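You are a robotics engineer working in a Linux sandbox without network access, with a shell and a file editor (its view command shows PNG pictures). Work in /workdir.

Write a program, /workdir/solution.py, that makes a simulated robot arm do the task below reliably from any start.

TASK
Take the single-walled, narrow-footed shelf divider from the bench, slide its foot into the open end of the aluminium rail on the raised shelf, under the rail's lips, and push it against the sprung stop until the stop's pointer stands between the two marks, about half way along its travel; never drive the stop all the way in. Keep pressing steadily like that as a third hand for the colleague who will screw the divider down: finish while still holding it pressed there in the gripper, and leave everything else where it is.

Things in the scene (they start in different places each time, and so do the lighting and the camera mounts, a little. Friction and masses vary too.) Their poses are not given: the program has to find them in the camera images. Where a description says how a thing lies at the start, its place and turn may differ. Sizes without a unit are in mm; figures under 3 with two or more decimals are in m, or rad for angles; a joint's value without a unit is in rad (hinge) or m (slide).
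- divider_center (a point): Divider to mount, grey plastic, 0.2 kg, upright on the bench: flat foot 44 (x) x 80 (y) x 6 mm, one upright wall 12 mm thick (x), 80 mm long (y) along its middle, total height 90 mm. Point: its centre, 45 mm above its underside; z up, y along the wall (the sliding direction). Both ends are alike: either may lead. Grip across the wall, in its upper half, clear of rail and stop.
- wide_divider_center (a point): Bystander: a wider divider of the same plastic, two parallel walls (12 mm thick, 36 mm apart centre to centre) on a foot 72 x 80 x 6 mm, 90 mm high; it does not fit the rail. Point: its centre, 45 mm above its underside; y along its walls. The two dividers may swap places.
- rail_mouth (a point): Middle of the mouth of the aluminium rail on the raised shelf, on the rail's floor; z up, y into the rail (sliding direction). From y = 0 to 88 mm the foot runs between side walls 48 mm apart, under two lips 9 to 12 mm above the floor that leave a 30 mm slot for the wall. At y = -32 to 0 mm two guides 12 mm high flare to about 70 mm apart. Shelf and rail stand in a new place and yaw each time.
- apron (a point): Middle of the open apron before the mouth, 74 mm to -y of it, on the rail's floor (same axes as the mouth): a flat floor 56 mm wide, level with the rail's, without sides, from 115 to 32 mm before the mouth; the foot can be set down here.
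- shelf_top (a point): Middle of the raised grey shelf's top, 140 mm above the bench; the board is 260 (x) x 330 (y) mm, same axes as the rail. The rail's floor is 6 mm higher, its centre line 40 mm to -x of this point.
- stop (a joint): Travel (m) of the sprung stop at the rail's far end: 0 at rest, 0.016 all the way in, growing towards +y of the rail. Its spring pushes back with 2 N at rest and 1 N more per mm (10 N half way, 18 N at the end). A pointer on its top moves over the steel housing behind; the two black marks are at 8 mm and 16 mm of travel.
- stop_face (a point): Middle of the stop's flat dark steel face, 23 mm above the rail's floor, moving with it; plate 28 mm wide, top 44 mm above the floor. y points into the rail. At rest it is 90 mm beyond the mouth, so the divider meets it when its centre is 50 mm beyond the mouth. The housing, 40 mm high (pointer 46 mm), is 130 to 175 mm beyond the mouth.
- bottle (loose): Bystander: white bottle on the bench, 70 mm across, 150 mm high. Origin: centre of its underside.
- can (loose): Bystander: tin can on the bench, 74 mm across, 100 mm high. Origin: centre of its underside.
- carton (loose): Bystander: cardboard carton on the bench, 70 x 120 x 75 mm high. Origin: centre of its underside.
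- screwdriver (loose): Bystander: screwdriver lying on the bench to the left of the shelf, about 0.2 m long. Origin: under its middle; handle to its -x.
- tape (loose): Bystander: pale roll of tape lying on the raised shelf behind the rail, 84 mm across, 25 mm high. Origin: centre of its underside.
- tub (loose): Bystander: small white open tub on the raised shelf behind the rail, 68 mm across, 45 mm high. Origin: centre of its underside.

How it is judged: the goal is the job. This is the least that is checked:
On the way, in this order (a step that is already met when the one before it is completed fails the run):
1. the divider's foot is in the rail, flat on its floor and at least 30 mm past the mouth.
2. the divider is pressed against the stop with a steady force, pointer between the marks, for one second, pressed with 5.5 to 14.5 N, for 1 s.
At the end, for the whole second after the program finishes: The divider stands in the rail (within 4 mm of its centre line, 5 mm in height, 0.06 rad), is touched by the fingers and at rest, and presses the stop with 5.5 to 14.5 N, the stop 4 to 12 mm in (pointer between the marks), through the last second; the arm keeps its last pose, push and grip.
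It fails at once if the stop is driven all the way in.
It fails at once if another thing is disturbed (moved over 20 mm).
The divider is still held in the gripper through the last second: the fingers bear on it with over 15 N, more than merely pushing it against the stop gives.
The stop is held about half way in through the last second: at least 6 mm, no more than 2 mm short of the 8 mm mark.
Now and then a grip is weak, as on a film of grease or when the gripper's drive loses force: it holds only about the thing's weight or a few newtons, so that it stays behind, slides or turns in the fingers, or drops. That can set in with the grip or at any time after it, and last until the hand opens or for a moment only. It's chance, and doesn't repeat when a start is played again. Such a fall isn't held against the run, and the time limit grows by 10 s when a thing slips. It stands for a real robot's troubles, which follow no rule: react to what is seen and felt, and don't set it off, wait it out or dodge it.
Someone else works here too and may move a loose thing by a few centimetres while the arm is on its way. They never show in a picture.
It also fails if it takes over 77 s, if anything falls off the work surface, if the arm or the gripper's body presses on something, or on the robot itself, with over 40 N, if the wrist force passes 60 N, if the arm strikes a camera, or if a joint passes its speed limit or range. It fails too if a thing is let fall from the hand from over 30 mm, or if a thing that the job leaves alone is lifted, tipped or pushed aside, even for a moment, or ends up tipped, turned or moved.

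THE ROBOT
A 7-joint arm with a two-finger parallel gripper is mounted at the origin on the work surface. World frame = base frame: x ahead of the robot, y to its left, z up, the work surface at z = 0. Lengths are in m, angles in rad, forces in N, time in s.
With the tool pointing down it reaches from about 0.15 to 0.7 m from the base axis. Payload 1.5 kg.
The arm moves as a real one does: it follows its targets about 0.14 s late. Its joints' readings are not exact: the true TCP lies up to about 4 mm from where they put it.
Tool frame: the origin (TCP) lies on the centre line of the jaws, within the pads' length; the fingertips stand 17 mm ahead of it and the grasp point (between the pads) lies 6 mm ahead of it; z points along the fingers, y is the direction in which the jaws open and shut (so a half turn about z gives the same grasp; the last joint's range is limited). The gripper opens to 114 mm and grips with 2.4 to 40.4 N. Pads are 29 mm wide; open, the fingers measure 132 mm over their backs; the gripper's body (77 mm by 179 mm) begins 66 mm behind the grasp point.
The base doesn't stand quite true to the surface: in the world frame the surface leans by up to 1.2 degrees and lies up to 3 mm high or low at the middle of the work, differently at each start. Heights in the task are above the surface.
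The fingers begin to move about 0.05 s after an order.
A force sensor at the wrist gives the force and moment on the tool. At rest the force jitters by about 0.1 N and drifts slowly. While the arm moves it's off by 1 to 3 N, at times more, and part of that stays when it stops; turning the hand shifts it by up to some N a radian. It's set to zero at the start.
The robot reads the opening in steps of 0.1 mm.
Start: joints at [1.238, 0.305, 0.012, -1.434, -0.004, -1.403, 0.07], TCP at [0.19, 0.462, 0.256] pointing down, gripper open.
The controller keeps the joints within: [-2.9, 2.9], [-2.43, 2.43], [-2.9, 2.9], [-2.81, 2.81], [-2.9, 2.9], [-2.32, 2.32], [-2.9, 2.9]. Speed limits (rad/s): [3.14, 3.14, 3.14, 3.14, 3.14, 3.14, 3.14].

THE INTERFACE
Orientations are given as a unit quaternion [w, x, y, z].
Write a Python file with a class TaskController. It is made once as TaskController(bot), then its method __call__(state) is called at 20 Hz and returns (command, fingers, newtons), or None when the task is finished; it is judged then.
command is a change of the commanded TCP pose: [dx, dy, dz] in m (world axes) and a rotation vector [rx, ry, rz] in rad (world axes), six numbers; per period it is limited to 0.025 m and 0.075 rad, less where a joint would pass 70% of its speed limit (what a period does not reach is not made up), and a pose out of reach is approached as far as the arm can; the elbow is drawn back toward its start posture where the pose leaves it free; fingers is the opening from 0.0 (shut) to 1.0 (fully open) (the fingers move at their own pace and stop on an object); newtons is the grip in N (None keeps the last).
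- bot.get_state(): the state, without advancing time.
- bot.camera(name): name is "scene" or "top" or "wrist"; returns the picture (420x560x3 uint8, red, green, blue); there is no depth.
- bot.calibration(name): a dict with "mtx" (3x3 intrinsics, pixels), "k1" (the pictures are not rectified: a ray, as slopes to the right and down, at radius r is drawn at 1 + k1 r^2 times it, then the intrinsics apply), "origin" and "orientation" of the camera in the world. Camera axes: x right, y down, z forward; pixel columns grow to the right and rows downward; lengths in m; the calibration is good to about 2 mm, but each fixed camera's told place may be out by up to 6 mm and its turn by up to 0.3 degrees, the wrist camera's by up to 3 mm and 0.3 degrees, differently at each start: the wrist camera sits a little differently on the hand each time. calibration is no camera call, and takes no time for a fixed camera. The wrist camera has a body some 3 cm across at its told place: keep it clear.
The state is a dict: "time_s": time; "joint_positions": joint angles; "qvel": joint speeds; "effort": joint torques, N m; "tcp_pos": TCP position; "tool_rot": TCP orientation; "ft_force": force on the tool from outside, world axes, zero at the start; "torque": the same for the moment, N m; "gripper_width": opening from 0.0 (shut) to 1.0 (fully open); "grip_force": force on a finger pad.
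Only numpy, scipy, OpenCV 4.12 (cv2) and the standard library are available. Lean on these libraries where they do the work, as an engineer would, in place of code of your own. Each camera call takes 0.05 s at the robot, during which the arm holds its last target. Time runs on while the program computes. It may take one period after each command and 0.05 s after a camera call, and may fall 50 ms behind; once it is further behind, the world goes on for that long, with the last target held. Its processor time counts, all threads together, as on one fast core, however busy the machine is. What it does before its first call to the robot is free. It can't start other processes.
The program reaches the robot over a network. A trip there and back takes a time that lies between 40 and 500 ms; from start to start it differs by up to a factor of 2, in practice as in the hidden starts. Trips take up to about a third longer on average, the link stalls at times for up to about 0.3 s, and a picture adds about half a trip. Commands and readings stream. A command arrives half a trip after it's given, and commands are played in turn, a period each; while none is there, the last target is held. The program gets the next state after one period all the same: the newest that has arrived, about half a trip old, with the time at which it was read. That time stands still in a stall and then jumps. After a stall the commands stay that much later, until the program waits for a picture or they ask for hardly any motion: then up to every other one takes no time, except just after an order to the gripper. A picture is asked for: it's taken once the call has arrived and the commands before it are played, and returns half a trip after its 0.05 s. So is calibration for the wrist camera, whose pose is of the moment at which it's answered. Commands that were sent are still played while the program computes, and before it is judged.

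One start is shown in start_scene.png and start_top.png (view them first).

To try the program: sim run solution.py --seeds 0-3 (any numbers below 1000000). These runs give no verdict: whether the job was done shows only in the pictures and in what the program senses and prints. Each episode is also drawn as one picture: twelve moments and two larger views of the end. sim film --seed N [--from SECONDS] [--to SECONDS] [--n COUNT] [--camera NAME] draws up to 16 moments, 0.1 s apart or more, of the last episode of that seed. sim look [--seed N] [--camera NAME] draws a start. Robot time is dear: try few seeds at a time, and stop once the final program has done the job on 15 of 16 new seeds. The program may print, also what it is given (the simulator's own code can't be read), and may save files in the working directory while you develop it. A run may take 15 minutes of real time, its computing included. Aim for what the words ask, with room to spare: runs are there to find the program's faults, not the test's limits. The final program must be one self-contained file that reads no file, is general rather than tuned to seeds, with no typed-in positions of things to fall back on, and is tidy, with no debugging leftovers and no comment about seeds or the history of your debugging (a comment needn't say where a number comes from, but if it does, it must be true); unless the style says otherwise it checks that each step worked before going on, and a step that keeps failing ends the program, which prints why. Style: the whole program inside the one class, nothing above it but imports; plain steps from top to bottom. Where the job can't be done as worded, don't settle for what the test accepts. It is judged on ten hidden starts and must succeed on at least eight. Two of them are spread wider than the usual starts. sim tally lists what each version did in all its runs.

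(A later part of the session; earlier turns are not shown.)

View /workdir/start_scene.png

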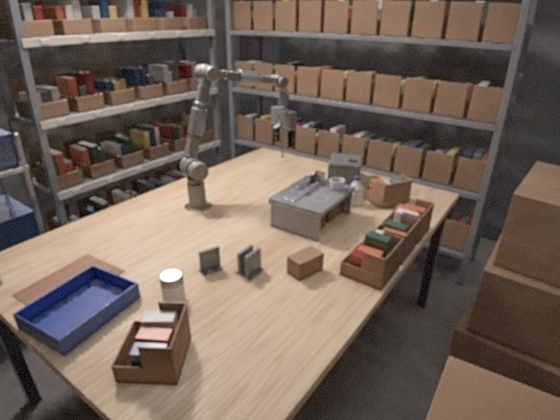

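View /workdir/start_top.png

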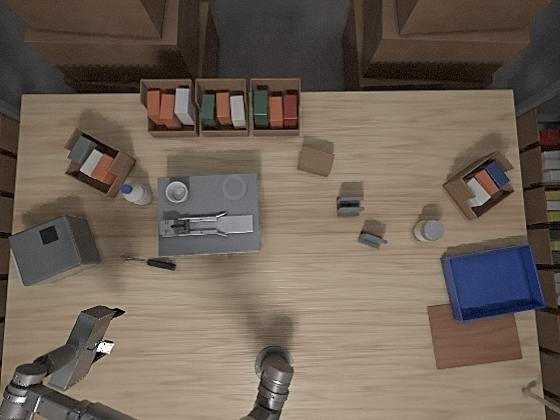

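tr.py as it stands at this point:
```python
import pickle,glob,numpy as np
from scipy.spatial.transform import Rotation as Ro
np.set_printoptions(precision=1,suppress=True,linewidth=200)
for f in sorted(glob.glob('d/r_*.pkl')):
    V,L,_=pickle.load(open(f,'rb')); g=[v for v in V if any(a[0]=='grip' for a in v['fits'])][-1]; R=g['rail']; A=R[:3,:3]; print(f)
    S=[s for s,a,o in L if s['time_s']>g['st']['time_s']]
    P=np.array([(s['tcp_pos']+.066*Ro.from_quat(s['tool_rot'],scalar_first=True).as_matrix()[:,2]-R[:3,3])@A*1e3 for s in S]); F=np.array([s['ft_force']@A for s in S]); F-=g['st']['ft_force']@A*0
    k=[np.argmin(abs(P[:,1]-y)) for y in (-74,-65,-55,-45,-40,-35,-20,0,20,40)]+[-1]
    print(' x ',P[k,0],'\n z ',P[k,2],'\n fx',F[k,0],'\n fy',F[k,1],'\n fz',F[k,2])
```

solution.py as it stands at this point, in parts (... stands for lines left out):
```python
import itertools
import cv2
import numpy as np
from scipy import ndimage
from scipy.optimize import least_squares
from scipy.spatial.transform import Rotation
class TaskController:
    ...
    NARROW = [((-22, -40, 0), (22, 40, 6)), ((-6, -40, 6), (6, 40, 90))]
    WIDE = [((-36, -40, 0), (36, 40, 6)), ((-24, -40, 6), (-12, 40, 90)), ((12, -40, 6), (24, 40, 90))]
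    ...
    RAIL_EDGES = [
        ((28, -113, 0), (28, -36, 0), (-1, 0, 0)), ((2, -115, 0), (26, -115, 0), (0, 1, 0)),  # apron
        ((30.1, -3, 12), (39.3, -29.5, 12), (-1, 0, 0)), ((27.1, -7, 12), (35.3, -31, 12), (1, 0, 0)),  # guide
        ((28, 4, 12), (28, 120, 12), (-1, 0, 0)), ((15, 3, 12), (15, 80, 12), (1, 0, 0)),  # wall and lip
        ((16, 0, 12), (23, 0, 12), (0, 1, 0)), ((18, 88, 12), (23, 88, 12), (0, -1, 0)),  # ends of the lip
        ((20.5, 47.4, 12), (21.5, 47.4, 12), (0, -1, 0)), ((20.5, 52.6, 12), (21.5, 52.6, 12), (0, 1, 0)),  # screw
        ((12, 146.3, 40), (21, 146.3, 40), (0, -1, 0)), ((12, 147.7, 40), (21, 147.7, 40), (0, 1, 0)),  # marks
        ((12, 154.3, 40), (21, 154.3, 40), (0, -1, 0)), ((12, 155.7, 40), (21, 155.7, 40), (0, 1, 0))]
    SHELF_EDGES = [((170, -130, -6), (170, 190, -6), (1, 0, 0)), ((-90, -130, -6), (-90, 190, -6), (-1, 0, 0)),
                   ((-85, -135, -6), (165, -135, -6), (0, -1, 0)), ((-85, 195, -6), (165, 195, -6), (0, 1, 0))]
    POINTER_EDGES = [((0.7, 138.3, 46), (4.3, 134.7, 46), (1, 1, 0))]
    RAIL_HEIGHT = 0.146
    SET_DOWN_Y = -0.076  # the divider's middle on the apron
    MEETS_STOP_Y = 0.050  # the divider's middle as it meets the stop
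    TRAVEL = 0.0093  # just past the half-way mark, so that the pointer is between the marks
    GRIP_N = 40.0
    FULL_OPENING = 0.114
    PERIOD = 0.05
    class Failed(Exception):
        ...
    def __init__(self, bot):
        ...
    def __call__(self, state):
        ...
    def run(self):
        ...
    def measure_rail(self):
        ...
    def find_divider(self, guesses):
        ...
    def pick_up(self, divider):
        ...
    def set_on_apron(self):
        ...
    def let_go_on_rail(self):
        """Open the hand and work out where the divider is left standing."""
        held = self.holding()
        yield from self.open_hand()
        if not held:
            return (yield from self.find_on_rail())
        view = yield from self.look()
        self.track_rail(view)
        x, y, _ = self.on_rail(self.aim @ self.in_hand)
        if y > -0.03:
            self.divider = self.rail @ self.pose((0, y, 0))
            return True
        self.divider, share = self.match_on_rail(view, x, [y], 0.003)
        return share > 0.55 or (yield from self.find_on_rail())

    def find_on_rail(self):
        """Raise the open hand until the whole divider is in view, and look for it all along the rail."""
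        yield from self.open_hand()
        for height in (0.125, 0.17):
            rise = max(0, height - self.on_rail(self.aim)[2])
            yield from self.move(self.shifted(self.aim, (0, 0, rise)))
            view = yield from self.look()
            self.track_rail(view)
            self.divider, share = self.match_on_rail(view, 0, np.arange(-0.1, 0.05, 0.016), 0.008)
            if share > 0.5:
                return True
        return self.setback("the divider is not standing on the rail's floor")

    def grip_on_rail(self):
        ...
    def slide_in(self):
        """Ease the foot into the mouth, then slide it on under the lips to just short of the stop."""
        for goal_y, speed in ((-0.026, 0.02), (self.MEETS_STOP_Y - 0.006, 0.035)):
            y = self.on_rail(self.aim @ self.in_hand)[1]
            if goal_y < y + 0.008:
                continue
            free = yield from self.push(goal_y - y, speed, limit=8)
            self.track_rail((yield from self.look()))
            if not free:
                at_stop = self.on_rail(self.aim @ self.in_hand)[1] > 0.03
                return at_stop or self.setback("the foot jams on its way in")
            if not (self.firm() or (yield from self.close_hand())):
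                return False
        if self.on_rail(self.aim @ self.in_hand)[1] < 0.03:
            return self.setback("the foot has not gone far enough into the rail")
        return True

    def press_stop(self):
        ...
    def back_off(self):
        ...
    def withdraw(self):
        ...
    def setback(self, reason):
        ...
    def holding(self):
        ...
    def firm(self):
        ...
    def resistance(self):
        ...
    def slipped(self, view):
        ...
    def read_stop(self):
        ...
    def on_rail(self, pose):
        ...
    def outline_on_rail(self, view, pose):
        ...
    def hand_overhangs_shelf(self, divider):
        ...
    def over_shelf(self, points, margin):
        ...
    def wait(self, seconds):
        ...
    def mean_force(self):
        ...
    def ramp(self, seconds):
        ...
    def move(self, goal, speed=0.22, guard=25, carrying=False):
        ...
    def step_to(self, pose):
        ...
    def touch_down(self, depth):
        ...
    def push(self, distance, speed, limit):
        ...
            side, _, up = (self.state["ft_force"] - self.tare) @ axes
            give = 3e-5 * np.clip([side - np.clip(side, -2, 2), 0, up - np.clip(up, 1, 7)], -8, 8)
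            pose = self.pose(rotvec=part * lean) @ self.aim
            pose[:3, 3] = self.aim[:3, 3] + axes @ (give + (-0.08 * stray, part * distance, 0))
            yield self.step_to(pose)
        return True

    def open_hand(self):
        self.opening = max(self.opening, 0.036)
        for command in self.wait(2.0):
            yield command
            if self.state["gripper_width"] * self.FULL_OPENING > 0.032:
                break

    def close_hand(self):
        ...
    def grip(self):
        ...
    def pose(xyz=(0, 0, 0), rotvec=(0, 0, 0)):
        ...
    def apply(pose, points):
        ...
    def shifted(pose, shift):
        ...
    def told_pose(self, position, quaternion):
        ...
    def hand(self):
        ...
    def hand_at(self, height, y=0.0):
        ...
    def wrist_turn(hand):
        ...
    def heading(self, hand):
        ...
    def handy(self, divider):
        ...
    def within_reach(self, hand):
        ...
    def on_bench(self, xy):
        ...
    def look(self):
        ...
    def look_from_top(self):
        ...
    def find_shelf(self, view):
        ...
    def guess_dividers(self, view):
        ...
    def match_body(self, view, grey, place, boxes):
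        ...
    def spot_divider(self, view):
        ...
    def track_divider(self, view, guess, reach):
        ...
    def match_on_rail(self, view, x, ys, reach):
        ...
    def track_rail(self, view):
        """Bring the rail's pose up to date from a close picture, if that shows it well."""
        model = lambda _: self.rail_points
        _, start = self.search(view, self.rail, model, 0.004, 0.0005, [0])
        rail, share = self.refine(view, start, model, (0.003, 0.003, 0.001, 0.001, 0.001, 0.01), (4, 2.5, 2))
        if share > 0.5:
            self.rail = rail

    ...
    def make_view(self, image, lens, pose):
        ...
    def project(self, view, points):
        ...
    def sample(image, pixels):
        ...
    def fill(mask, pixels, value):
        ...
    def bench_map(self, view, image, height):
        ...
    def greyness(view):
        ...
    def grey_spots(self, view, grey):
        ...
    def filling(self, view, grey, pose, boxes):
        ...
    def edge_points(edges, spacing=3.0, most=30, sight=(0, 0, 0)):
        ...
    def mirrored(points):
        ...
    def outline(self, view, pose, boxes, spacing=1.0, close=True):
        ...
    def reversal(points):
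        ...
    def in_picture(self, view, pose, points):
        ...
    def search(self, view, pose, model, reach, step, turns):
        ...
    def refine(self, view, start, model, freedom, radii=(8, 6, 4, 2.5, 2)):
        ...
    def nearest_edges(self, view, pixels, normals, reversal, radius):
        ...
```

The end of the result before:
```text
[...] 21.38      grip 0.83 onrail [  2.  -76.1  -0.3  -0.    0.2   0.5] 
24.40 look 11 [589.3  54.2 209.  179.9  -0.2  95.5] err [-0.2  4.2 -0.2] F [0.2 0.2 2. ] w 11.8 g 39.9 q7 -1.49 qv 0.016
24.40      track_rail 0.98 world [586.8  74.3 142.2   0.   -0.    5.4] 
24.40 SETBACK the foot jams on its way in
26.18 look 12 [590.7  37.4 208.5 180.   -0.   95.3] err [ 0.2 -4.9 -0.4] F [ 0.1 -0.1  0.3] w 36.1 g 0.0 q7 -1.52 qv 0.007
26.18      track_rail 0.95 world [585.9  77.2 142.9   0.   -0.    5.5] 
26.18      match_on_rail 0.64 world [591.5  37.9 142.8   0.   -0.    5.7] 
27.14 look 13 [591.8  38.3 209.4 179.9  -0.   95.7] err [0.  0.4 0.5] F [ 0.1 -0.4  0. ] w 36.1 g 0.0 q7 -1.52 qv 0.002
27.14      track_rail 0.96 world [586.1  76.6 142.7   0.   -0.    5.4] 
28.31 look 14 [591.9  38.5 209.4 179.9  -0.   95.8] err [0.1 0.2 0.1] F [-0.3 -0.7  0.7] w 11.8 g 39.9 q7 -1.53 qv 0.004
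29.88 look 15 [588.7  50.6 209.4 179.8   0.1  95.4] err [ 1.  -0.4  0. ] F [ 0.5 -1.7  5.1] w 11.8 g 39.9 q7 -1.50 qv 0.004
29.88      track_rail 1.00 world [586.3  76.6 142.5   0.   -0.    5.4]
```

```bash
cd /workdir; python3 - <<'E'
s=open('solution.py').read()
def rep(a,b):
    global s
    assert s.count(a)==1,a
    s=s.replace(a,b)
rep("for goal_y, speed in ((-0.026, 0.02), (self.MEETS_STOP_Y - 0.006, 0.035)):","for goal_y, speed in ((-0.022, 0.017), (self.MEETS_STOP_Y - 0.006, 0.035)):")
rep("speed, limit=8)","speed, limit=8, entering=goal_y < 0)")
i=s.index("    def push("); j=s.index("    def open_hand")
s=s[:i]+'''    def push(self, distance, speed, limit, entering=False):
        """Move along the rail, squared to it, giving way to its sides and bearing lightly on its floor.

        Stops short, giving False, on a resistance over the limit. Sticking joints let the hand stray by
        more than the mouth allows, so on entering it is dithered sideways and steered to the centre line.
        """
        axes = self.rail[:3, :3]
        lean = Rotation.from_matrix(axes @ self.hand_at(0)[:3, :3] @ self.aim[:3, :3].T).as_rotvec()
        parts = np.diff(self.ramp(0.4 + abs(distance) / speed), prepend=0)
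        ticks = np.arange(len(parts))
        dither = 0.003 * np.sin(ticks * np.pi / 4) * np.minimum(1, np.minimum(ticks, ticks[::-1]) / 6)
        for part, shake in zip(parts, np.diff(dither, prepend=0)):
            if distance > 0 and self.resistance() > limit:
                return False
            side, _, up = (self.state["ft_force"] - self.tare) @ axes
            step = 3e-5 * np.clip([side - np.clip(side, -2, 2), 0, up - np.clip(up, 1, 7)], -8, 8)
            step[1] = part * distance
            if entering:
                step[0] += shake - 0.04 * self.on_rail(self.hand() @ self.in_hand)[0]
            pose = self.pose(rotvec=part * lean) @ self.aim
            pose[:3, 3] = self.aim[:3, 3] + axes @ step
            yield self.step_to(pose)
        return True

'''+s[j:]
open('solution.py','w').write(s)
E
cat solution.py devtail.py > dev.py; mv d/r_* old; for s in 203 22; do sim run dev.py --seeds $s | grep -v -E "drawn|printed|^1 run"; done; python3 tr.py
cat > tr2.py <<'E'
import pickle,glob,numpy as np
from scipy.spatial.transform import Rotation as Ro
np.set_printoptions(precision=1,suppress=True,linewidth=250)
for f in sorted(glob.glob('d/r_*.pkl')):
    V,L,_=pickle.load(open(f,'rb')); g=[v for v in V if any(a[0]=='grip' for a in v['fits'])][-1]; R=g['rail']; A=R[:3,:3]; print(f)
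    S=[(s,a) for s,a,o in L if 0<s['time_s']-g['st']['time_s']<3.8][::2]
    P=np.array([(s['tcp_pos']+.066*Ro.from_quat(s['tool_rot'],scalar_first=True).as_matrix()[:,2]-R[:3,3])@A*1e3 for s,a in S])
    print(' '.join('%.0f:%.1f'%(p[1],p[0]) for p in P)); print(np.array([s['ft_force']@A[:,1] for s,a in S]))
E
python3 tr2.py
```

```text
seed 203: ran (38.89 s, 1.95 s of it while the program computed)
  peaks (forces smoothed over 0.04 s; joint_speed as a share of its limit): {'wrist_N': 15.62, 'joint_speed': 0.38}; upsets: ['divider was moved 23 mm at 8.0 s']
    log 481_052
    Holding the stop 9.1 mm in; the wrist feels 13.1 N.
seed 22: ran (39.18 s, 1.62 s of it while the program computed)
  peaks (forces smoothed over 0.04 s; joint_speed as a share of its limit): {'wrist_N': 12.62, 'joint_speed': 0.38}
    log 589_073
    12.2 s: the fingers have no firm hold on the wall.
    Holding the stop 9.1 mm in; the wrist feels 12.3 N.
d/r_481_052.pkl
 x  [-1.9 -2.6 -2.1 -1.2 -1.3 -1.1 -1.5 -0.6 -0.6 -0.6  0.1] 
 z  [0.2 0.2 0.2 0.2 0.2 0.2 0.2 0.2 0.2 0.2 0.2] 
 fx [ 0.2  0.   0.8  0.7 -0.3  0.5  0.5  0.2  0.2  0.4 -0.8] 
 fy [ -1.5  -1.3  -1.1  -0.6  -0.5  -1.   -1.6  -1.5  -1.3  -1.4 -13.3] 
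 fz [2.7 3.2 2.4 2.2 1.7 1.6 2.4 4.3 4.9 5.7 7.2]
d/r_589_073.pkl
 x  [ 3.   0.4 -0.4  0.8  0.8  1.1  0.9  0.5 -0.4  0.2  1.3] 
 z  [ 0.6  0.5  0.4  0.4  0.3  0.3  0.2  0.1  0.1 -0.  -0.2] 
 fx [-0.2 -0.2 -0.   0.4 -0.4  0.1 -0.1 -0.3 -0.1  0.2  0.5] 
 fy [ -1.7  -1.1  -1.2  -1.8  -0.9  -1.7  -1.   -1.1  -1.2  -0.6 -12.5] 
 fz [ 5.2  2.6  3.2  4.6  2.7  4.5  1.4  0.8 -0.8 -0.5  3.6]
d/r_481_052.pkl
-76:-1.2 -76:-1.2 -76:-1.2 -76:-1.2 -76:-1.2 -76:-1.2 -76:-1.2 -76:-1.3 -76:-1.4 -75:-1.5 -74:-1.9 -71:-2.3 -69:-2.0 -66:-2.2 -64:-2.7 -62:-1.7 -59:-1.5 -56:-2.1 -54:-2.1 -51:-0.7 -48:-1.0 -44:-1.6 -41:-1.8 -39:-0.5 -37:-0.8 -34:-1.6 -33:-1.7 -31:-0.5 -29:-0.9 -27:-1.5 -26:-1.6 -25:-0.7 -23:-1.0 -22:-1.4 -22:-1.4 -22:-1.2 -22:-1.2 -21:-1.3
[-0.2 -0.2 -0.1 -0.2 -0.5 -0.8 -1.1 -1.5 -1.4 -1.6 -1.5 -1.  -1.  -1.4 -1.5 -1.  -1.1 -0.9 -1.4 -1.1 -0.8 -0.1 -0.6 -0.7 -0.6 -1.1 -1.1 -0.9 -0.8 -0.8 -1.2 -0.6 -0.7 -1.2 -1.3 -0.5 -0.6 -0.5]
d/r_589_073.pkl
-76:3.8 -76:3.9 -76:4.0 -76:4.0 -76:4.1 -76:4.3 -76:4.3 -76:4.2 -76:4.0 -75:3.9 -73:2.8 -71:2.1 -69:1.5 -69:1.5 -66:0.8 -62:-0.2 -59:-0.5 -58:-0.4 -56:-0.4 -53:0.2 -48:1.1 -46:1.1 -45:0.8 -41:0.8 -36:1.4 -35:1.1 -34:0.6 -31:0.6 -28:0.9 -27:0.7 -26:0.4 -24:0.6 -22:0.8 -22:0.8 -22:0.7 -21:0.4 -21:0.4 -21:0.5
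[-0.2 -0.3 -0.3 -0.2 -0.5 -0.3 -0.8 -1.  -1.7 -2.1 -1.5 -1.2 -0.8 -1.9 -1.3 -1.4 -0.5 -1.9 -1.8 -1.7 -0.4 -1.8 -1.8 -0.9  0.3 -1.7 -1.7 -1.2 -1.  -1.7 -1.5 -1.5 -0.8 -1.8 -1.6 -1.1 -1.1 -1. ]
```

```bash
cd /workdir; python3 - <<'E'
s=open('solution.py').read()
def rep(a,b):
    global s
    assert s.count(a)==1,a
    s=s.replace(a,b)
rep('''        if y > -0.03:
            self.divider = self.rail @ self.pose((0, y, 0))
            return True
        self.divider, share = self.match_on_rail(view, x, [y], 0.003)
        return share > 0.55 or (yield from self.find_on_rail())

    def find_on_rail(self):''','''        if y < -0.06:
            self.divider, share = self.match_on_rail(view, x, [y], 0.003)
            if share > 0.55 or (yield from self.find_on_rail(0.6)):
                return True
        # Where the picture tells little, go by the hand: the next grip and the pointer will check it.
        self.divider = self.rail @ self.pose((x if y < -0.04 else 0, y, 0))
        return True

    def find_on_rail(self, least_share=0.5):''')
rep("            if share > 0.5:\n                return True\n        return self.setback(\"the divider is not standing on the rail's floor\")","            if share > least_share:\n                return True\n        return self.setback(\"the divider is not seen standing on the rail's floor\")")
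open('solution.py','w').write(s)
E
awk 'length>120' solution.py; sim run solution.py --seeds 300-307 | grep -v -E "drawn|printed"
```

```text
seed 300: ran (41.23 s, 1.79 s of it while the program computed)
  peaks (forces smoothed over 0.04 s; joint_speed as a share of its limit): {'wrist_N': 13.58, 'joint_speed': 0.32}; upsets: ['divider was moved 15 mm at 9.1 s']
    Holding the stop 9.6 mm in; the wrist feels 12.9 N.
seed 301: ran (40.67 s, 1.46 s of it while the program computed)
  peaks (forces smoothed over 0.04 s; joint_speed as a share of its limit): {'wrist_N': 14.05, 'joint_speed': 0.46}; upsets: ['divider was moved 23 mm at 6.8 s']
    Holding the stop 9.2 mm in; the wrist feels 13.0 N.
seed 302: ran (48.29 s, 2.07 s of it while the program computed)
  peaks (forces smoothed over 0.04 s; joint_speed as a share of its limit): {'wrist_N': 14.18, 'joint_speed': 0.39}; upsets: ['divider was moved 35 mm at 6.3 s']
    Holding the stop 8.7 mm in; the wrist feels 13.2 N.
seed 303: ran (40.65 s, 1.73 s of it while the program computed)
  peaks (forces smoothed over 0.04 s; joint_speed as a share of its limit): {'wrist_N': 16.7, 'joint_speed': 0.37}
    Holding the stop 9.1 mm in; the wrist feels 14.5 N.
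seed 304: ran (46.71 s, 1.52 s of it while the program computed)
  peaks (forces smoothed over 0.04 s; joint_speed as a share of its limit): {'wrist_N': 16.99, 'joint_speed': 0.36}
    Holding the stop 9.4 mm in; the wrist feels 14.5 N.
seed 305: ran (40.61 s, 1.51 s of it while the program computed)
  peaks (forces smoothed over 0.04 s; joint_speed as a share of its limit): {'wrist_N': 16.52, 'joint_speed': 0.4}; upsets: ['divider was moved 32 mm at 5.8 s']
    Holding the stop 9.4 mm in; the wrist feels 14.1 N.
seed 306: ran (43.87 s, 1.63 s of it while the program computed)
  peaks (forces smoothed over 0.04 s; joint_speed as a share of its limit): {'wrist_N': 15.47, 'joint_speed': 0.38}; upsets: ['divider was moved 31 mm at 6.2 s']
    Holding the stop 9.0 mm in; the wrist feels 13.8 N.
seed 307: ran (39.15 s, 1.72 s of it while the program computed)
  peaks (forces smoothed over 0.04 s; joint_speed as a share of its limit): {'wrist_N': 15.3, 'joint_speed': 0.4}
    Holding the stop 8.9 mm in; the wrist feels 13.6 N.
8 run
```

```bash
cd /workdir; python3 - <<'E'
s=open('solution.py').read()
def rep(a,b):
    global s
    assert s.count(a)==1,a
    s=s.replace(a,b)
rep("def push(self, distance, speed, limit, entering=False):","def push(self, distance, speed, limit, bearing=2.5, entering=False):")
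rep("giving way to its sides and bearing lightly on its floor.","giving way to its sides and bearing on its floor with up to bearing N.")
rep("np.clip(up, 1, 7)","np.clip(up, 0.5, bearing)")
rep("limit=8, entering=goal_y < 0)","limit=8, bearing=6, entering=goal_y < 0)")
rep("limit=16)","limit=17)")
open('solution.py','w').write(s)
E
awk 'length>120' solution.py; cat solution.py devtail.py > dev.py; mv d/r_* old; sim run dev.py --seeds 303-304 | grep -v -E "drawn|printed"; python3 tr.py;  grep -h LAG d/r_*.txt
```

```text
seed 303: ran (38.76 s, 1.61 s of it while the program computed)
  peaks (forces smoothed over 0.04 s; joint_speed as a share of its limit): {'wrist_N': 13.07, 'joint_speed': 0.37}
    log 545_005
    Holding the stop 9.3 mm in; the wrist feels 12.2 N.
seed 304: ran (45.86 s, 1.76 s of it while the program computed)
  peaks (forces smoothed over 0.04 s; joint_speed as a share of its limit): {'wrist_N': 13.86, 'joint_speed': 0.36}
    log 569_205
    Holding the stop 9.0 mm in; the wrist feels 13.2 N.
2 run
d/r_545_005.pkl
 x  [ 0.5 -1.  -2.3 -1.4 -1.1 -1.  -1.4 -2.1 -2.  -1.7 -1.6] 
 z  [0.8 0.8 0.8 0.8 0.8 0.9 0.9 0.9 1.  1.1 1.4] 
 fx [0.5 0.4 0.7 0.8 0.3 0.7 0.5 0.1 0.2 0.9 0.3] 
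 fy [ -0.4  -0.9  -0.7  -0.8  -0.8  -0.6  -0.7  -1.8  -1.2  -1.7 -11.5] 
 fz [1.2 3.5 3.2 3.4 2.2 4.2 2.8 5.8 6.2 5.8 2.6]
d/r_569_205.pkl
 x  [1.5 1.5 1.4 1.4 1.2 1.4 1.6 1.3 1.9 2.1 2. ] 
 z  [0.6 0.6 0.7 0.7 0.9 0.8 0.9 1.  1.1 1.3 1.7] 
 fx [ 0.3  0.7  0.7  0.5  0.5  1.   0.9  0.5  0.8  0.4 -2.1] 
 fy [ -1.2  -1.6  -1.2  -1.1  -1.5  -1.6  -1.3  -2.   -2.1  -2.  -13.3] 
 fz [1.5 0.9 0.8 3.2 1.  3.  1.9 3.5 3.5 5.  4.3]
33.30    LAG 4.0 -0.1 7.1
35.06    LAG 7.7 0.0 11.2
36.42    LAG 9.3 0.3 12.6
36.89    LAG 9.3 0.3 12.4
37.36    LAG 9.3 0.3 12.2
40.12    LAG 3.3 -0.5 7.4
41.98    LAG 7.3 -0.0 11.2
43.43    LAG 8.9 0.3 13.3
43.94    LAG 9.0 0.3 13.1
44.45    LAG 9.0 0.3 13.2
```

```bash
cd /workdir; md5sum solution.py; sim run solution.py --seeds 400-407 | grep -v -E "drawn|printed"; sim run solution.py --seeds 408-415 | grep -v -E "drawn|printed"; python3 - <<'E'
import cv2,glob,numpy as np
out=[]
for s in range(400,416):
    I=cv2.imread(sorted(glob.glob(f'pics/film_*_{s}.png'))[-1]); a=I[675:1005,230:450].copy(); b=cv2.resize(I[740:1070,720:1130],(260,209)); c=np.zeros((330,480,3),'u1'); c[:,:220]=a; c[60:269,220:]=b
    cv2.putText(c,str(s),(230,30),0,.8,(0,255,255),2); out.append(c)
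cv2.imwrite('m.png',np.vstack([np.hstack(out[k:k+4]) for k in range(0,16,4)]))
E
```

View /workdir/m.png

```text
66943a21266fc8c4abb308e3fa3417a6  solution.py
seed 400: ran (36.4 s, 1.19 s of it while the program computed)
  peaks (forces smoothed over 0.04 s; joint_speed as a share of its limit): {'wrist_N': 14.63, 'joint_speed': 0.34}
    Holding the stop 9.4 mm in; the wrist feels 13.8 N.
seed 401: ran (37.28 s, 1.8 s of it while the program computed)
  peaks (forces smoothed over 0.04 s; joint_speed as a share of its limit): {'wrist_N': 12.24, 'joint_speed': 0.46}; upsets: ['divider was moved 19 mm at 8.4 s']
    Holding the stop 9.3 mm in; the wrist feels 12.0 N.
seed 402: ran (36.65 s, 1.55 s of it while the program computed)
  peaks (forces smoothed over 0.04 s; joint_speed as a share of its limit): {'wrist_N': 13.64, 'joint_speed': 0.37}; upsets: ['divider was moved 20 mm at 5.4 s']
    Holding the stop 8.7 mm in; the wrist feels 12.9 N.
seed 403: ran (42.93 s, 1.43 s of it while the program computed)
  peaks (forces smoothed over 0.04 s; joint_speed as a share of its limit): {'wrist_N': 13.82, 'joint_speed': 0.41}; upsets: ['divider was moved 28 mm at 6.7 s']
    Holding the stop 9.1 mm in; the wrist feels 13.5 N.
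seed 404: ran (60.08 s, 2.05 s of it while the program computed)
  peaks (forces smoothed over 0.04 s; joint_speed as a share of its limit): {'wrist_N': 13.13, 'joint_speed': 0.39}; upsets: ['divider was moved 27 mm at 21.9 s']
    28.2 s: the fingers have no firm hold on the wall.
    29.6 s: the fingers have no firm hold on the wall.
    43.8 s: the fingers have no firm hold on the wall.
    Holding the stop 8.7 mm in; the wrist feels 12.5 N.
seed 405: ran (40.17 s, 1.71 s of it while the program computed)
  peaks (forces smoothed over 0.04 s; joint_speed as a share of its limit): {'wrist_N': 12.14, 'joint_speed': 0.45}
    Holding the stop 8.9 mm in; the wrist feels 11.8 N.
seed 406: ran (42.64 s, 1.51 s of it while the program computed)
  peaks (forces smoothed over 0.04 s; joint_speed as a share of its limit): {'wrist_N': 11.66, 'joint_speed': 0.39}
    Holding the stop 8.6 mm in; the wrist feels 11.8 N.
seed 407: ran (38.7 s, 1.43 s of it while the program computed)
  peaks (forces smoothed over 0.04 s; joint_speed as a share of its limit): {'wrist_N': 13.32, 'joint_speed': 0.36}
    Holding the stop 9.5 mm in; the wrist feels 12.6 N.
8 run
seed 408: ran (42.52 s, 1.4 s of it while the program computed)
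  peaks (forces smoothed over 0.04 s; joint_speed as a share of its limit): {'wrist_N': 13.99, 'joint_speed': 0.32}; upsets: ['divider was moved 26 mm at 5.9 s']
    13.9 s: the fingers have no firm hold on the wall.
    Holding the stop 9.5 mm in; the wrist feels 13.0 N.
seed 409: ran (42.55 s, 1.41 s of it while the program computed)
  peaks (forces smoothed over 0.04 s; joint_speed as a share of its limit): {'wrist_N': 12.98, 'joint_speed': 0.48}
    Holding the stop 9.4 mm in; the wrist feels 12.2 N.
seed 410: ran (37.21 s, 1.59 s of it while the program computed)
  peaks (forces smoothed over 0.04 s; joint_speed as a share of its limit): {'wrist_N': 12.76, 'joint_speed': 0.34}
    Holding the stop 8.7 mm in; the wrist feels 12.2 N.
seed 411: ran (38.82 s, 1.85 s of it while the program computed)
  peaks (forces smoothed over 0.04 s; joint_speed as a share of its limit): {'wrist_N': 11.62, 'joint_speed': 0.4}; upsets: ['divider was moved 29 mm at 7.2 s']
    8.1 s: the divider is no longer under the hand.
    Holding the stop 9.1 mm in; the wrist feels 11.5 N.
seed 412: ran (39.14 s, 1.35 s of it while the program computed)
  peaks (forces smoothed over 0.04 s; joint_speed as a share of its limit): {'wrist_N': 12.21, 'joint_speed': 0.29}
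    Holding the stop 8.8 mm in; the wrist feels 11.9 N.
seed 413: ran (45.74 s, 2.04 s of it while the program computed)
  peaks (forces smoothed over 0.04 s; joint_speed as a share of its limit): {'wrist_N': 15.42, 'joint_speed': 0.32}; upsets: ['divider was moved 29 mm at 9.9 s']
    16.1 s: the fingers have no firm hold on the wall.
    Holding the stop 10.0 mm in; the wrist feels 12.7 N.
seed 414: ran (43.61 s, 1.43 s of it while the program computed)
  peaks (forces smoothed over 0.04 s; joint_speed as a share of its limit): {'wrist_N': 13.81, 'joint_speed': 0.35}
    Holding the stop 9.7 mm in; the wrist feels 13.4 N.
seed 415: ran (43.21 s, 1.72 s of it while the program computed)
  peaks (forces smoothed over 0.04 s; joint_speed as a share of its limit): {'wrist_N': 12.8, 'joint_speed': 0.37}
    Holding the stop 8.7 mm in; the wrist feels 12.6 N.
8 run
```

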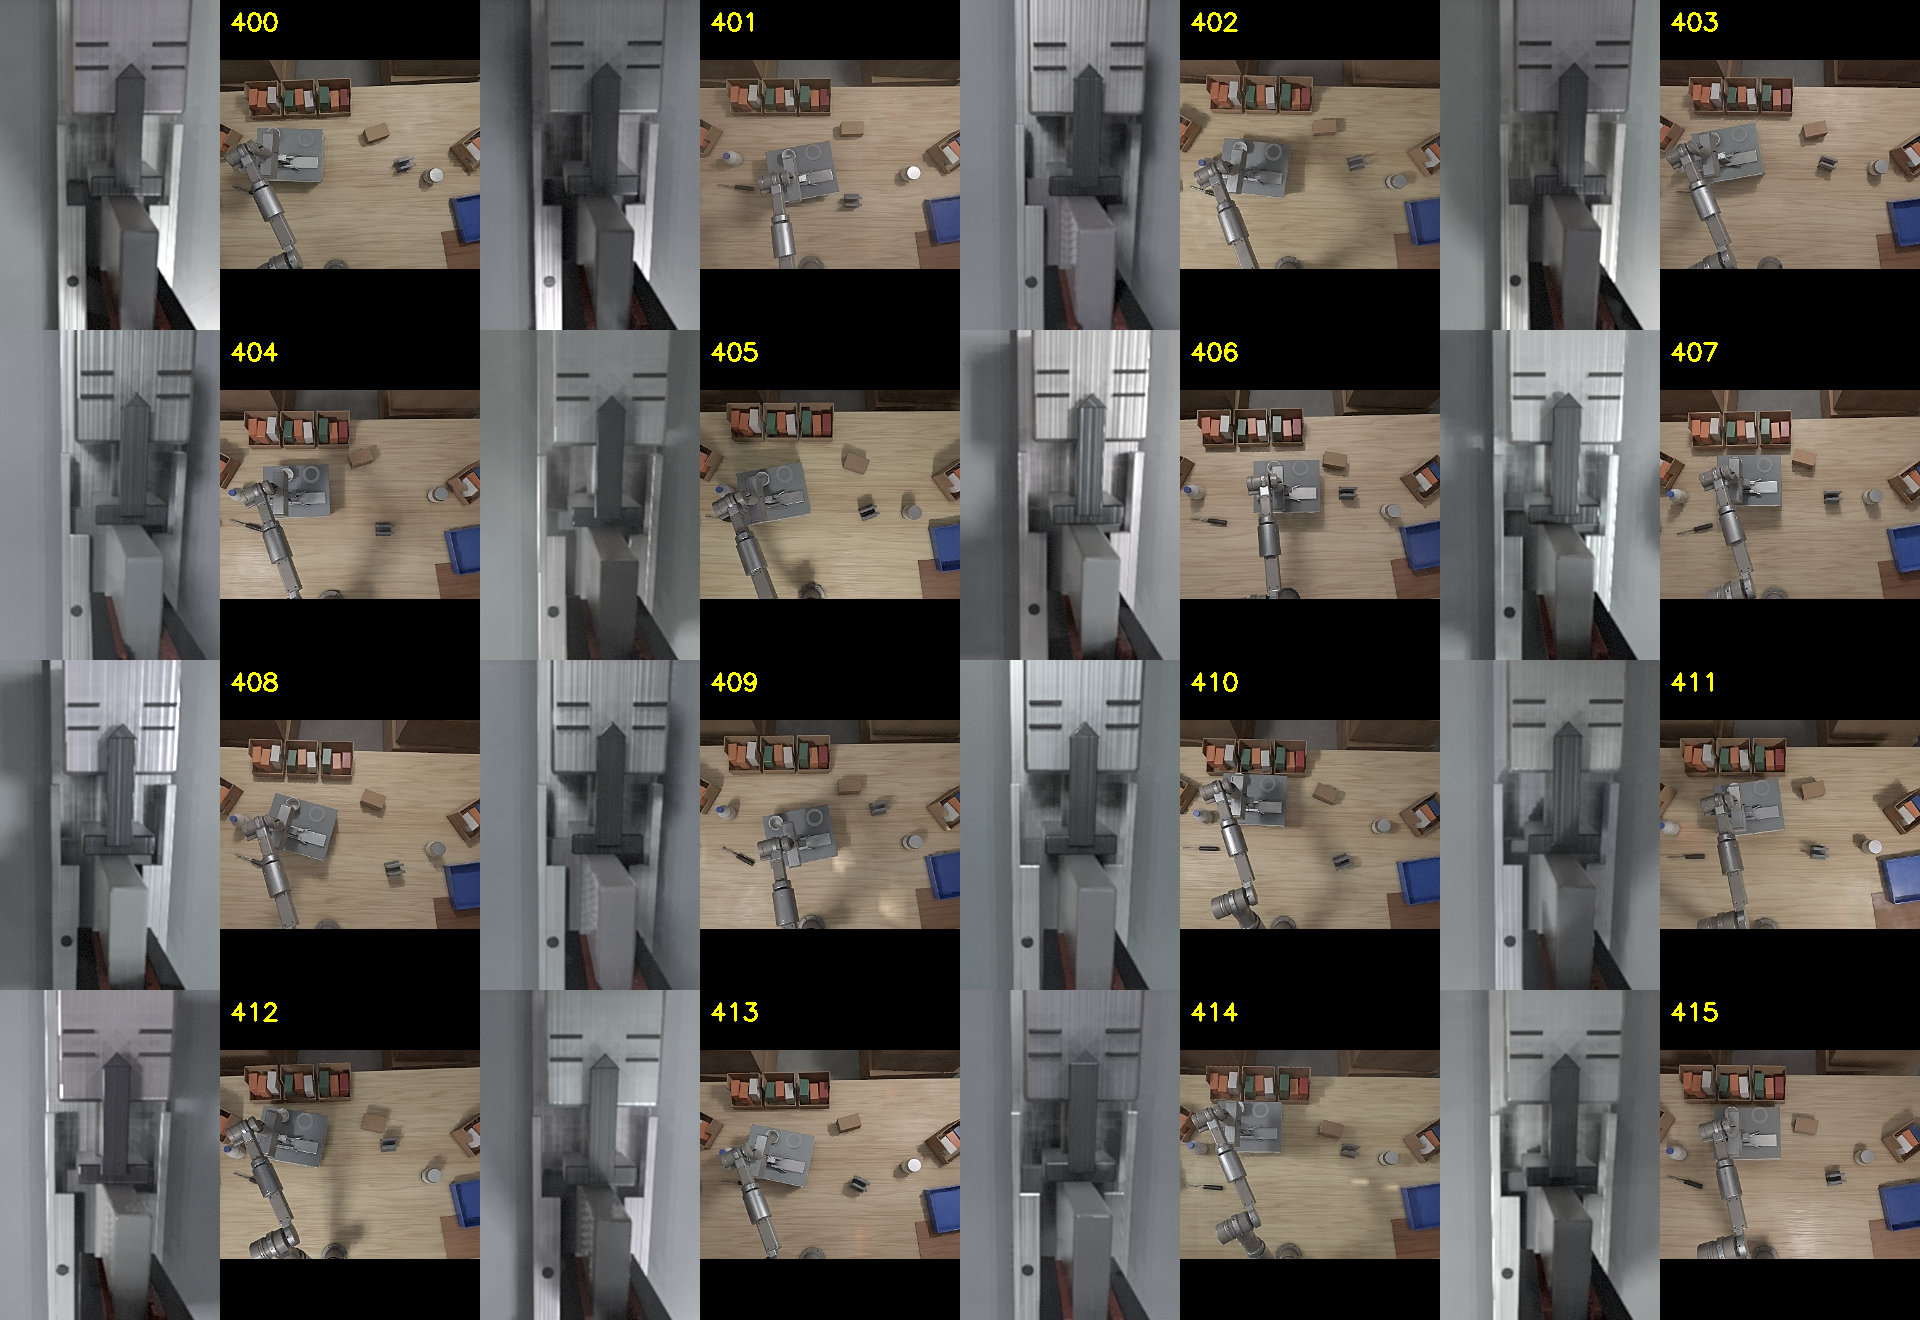

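```bash
cd /workdir; sim film --seed 404 --from 0 --to 27 --n 12 --camera top; cp pics/part_*_404.png m.png; sim tally; md5sum solution.py; grep -n -i -E "seed|dbg|open\(|pickle" solution.py; head -12 solution.py
```

View /workdir/m.png

```text
picture: /workdir/pics/part_1_404.png
versions 1-2: 5 runs
version 3, dev.py: 1 runs, on seeds 1; peak wrist force 7 N, highest fall 0 mm, largest shift of a thing to be left alone 0 mm
version 4, dev.py: 2 runs, on seeds 11,34; peak wrist force 13 N, highest fall 0 mm, largest shift of a thing to be left alone 0 mm
version 5, dev.py: 6 runs, on seeds 21-26; peak wrist force 14 N, highest fall 0 mm, largest shift of a thing to be left alone 0 mm
version 6, dev.py: 6 runs, on seeds 5-6,17,25,27,37; peak wrist force 14 N, highest fall 0 mm, largest shift of a thing to be left alone 0 mm
version 7, dev.py: 1 runs, on seeds 6; peak wrist force 12 N, highest fall 7 mm, largest shift of a thing to be left alone 0 mm
version 8, dev.py: 6 runs, on seeds 100-103,201,203; peak wrist force 14 N, highest fall 0 mm, largest shift of a thing to be left alone 0 mm
version 9, solution.py: 8 runs, on seeds 200-207; peak wrist force 15 N, highest fall 0 mm, largest shift of a thing to be left alone 0 mm
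version 10, dev.py: 4 runs, on seeds 22,27,201,203; peak wrist force 16 N, highest fall 0 mm, largest shift of a thing to be left alone 0 mm
version 11, dev.py: 2 runs, on seeds 22,203; peak wrist force 16 N, highest fall 0 mm, largest shift of a thing to be left alone 0 mm
version 12, solution.py: 8 runs, on seeds 300-307; peak wrist force 17 N, highest fall 0 mm, largest shift of a thing to be left alone 0 mm
version 13, dev.py: 2 runs, on seeds 303-304; peak wrist force 14 N, highest fall 0 mm, largest shift of a thing to be left alone 0 mm
version 14, solution.py as it stands: 16 runs, on seeds 400-415; peak wrist force 15 N, highest fall 0 mm, largest shift of a thing to be left alone 0 mm
66943a21266fc8c4abb308e3fa3417a6  solution.py
import itertools

import cv2
import numpy as np
from scipy import ndimage
from scipy.optimize import least_squares
from scipy.spatial.transform import Rotation


class TaskController:
    """Slides the narrow divider into the rail and holds it against the sprung stop.
```

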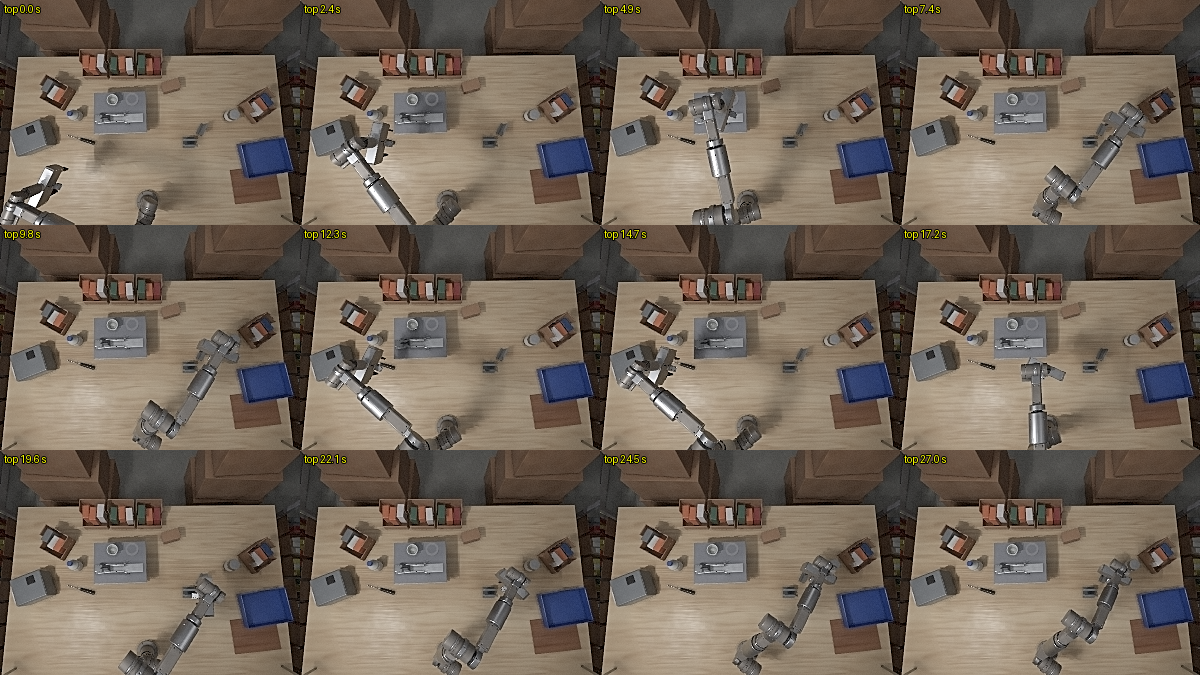

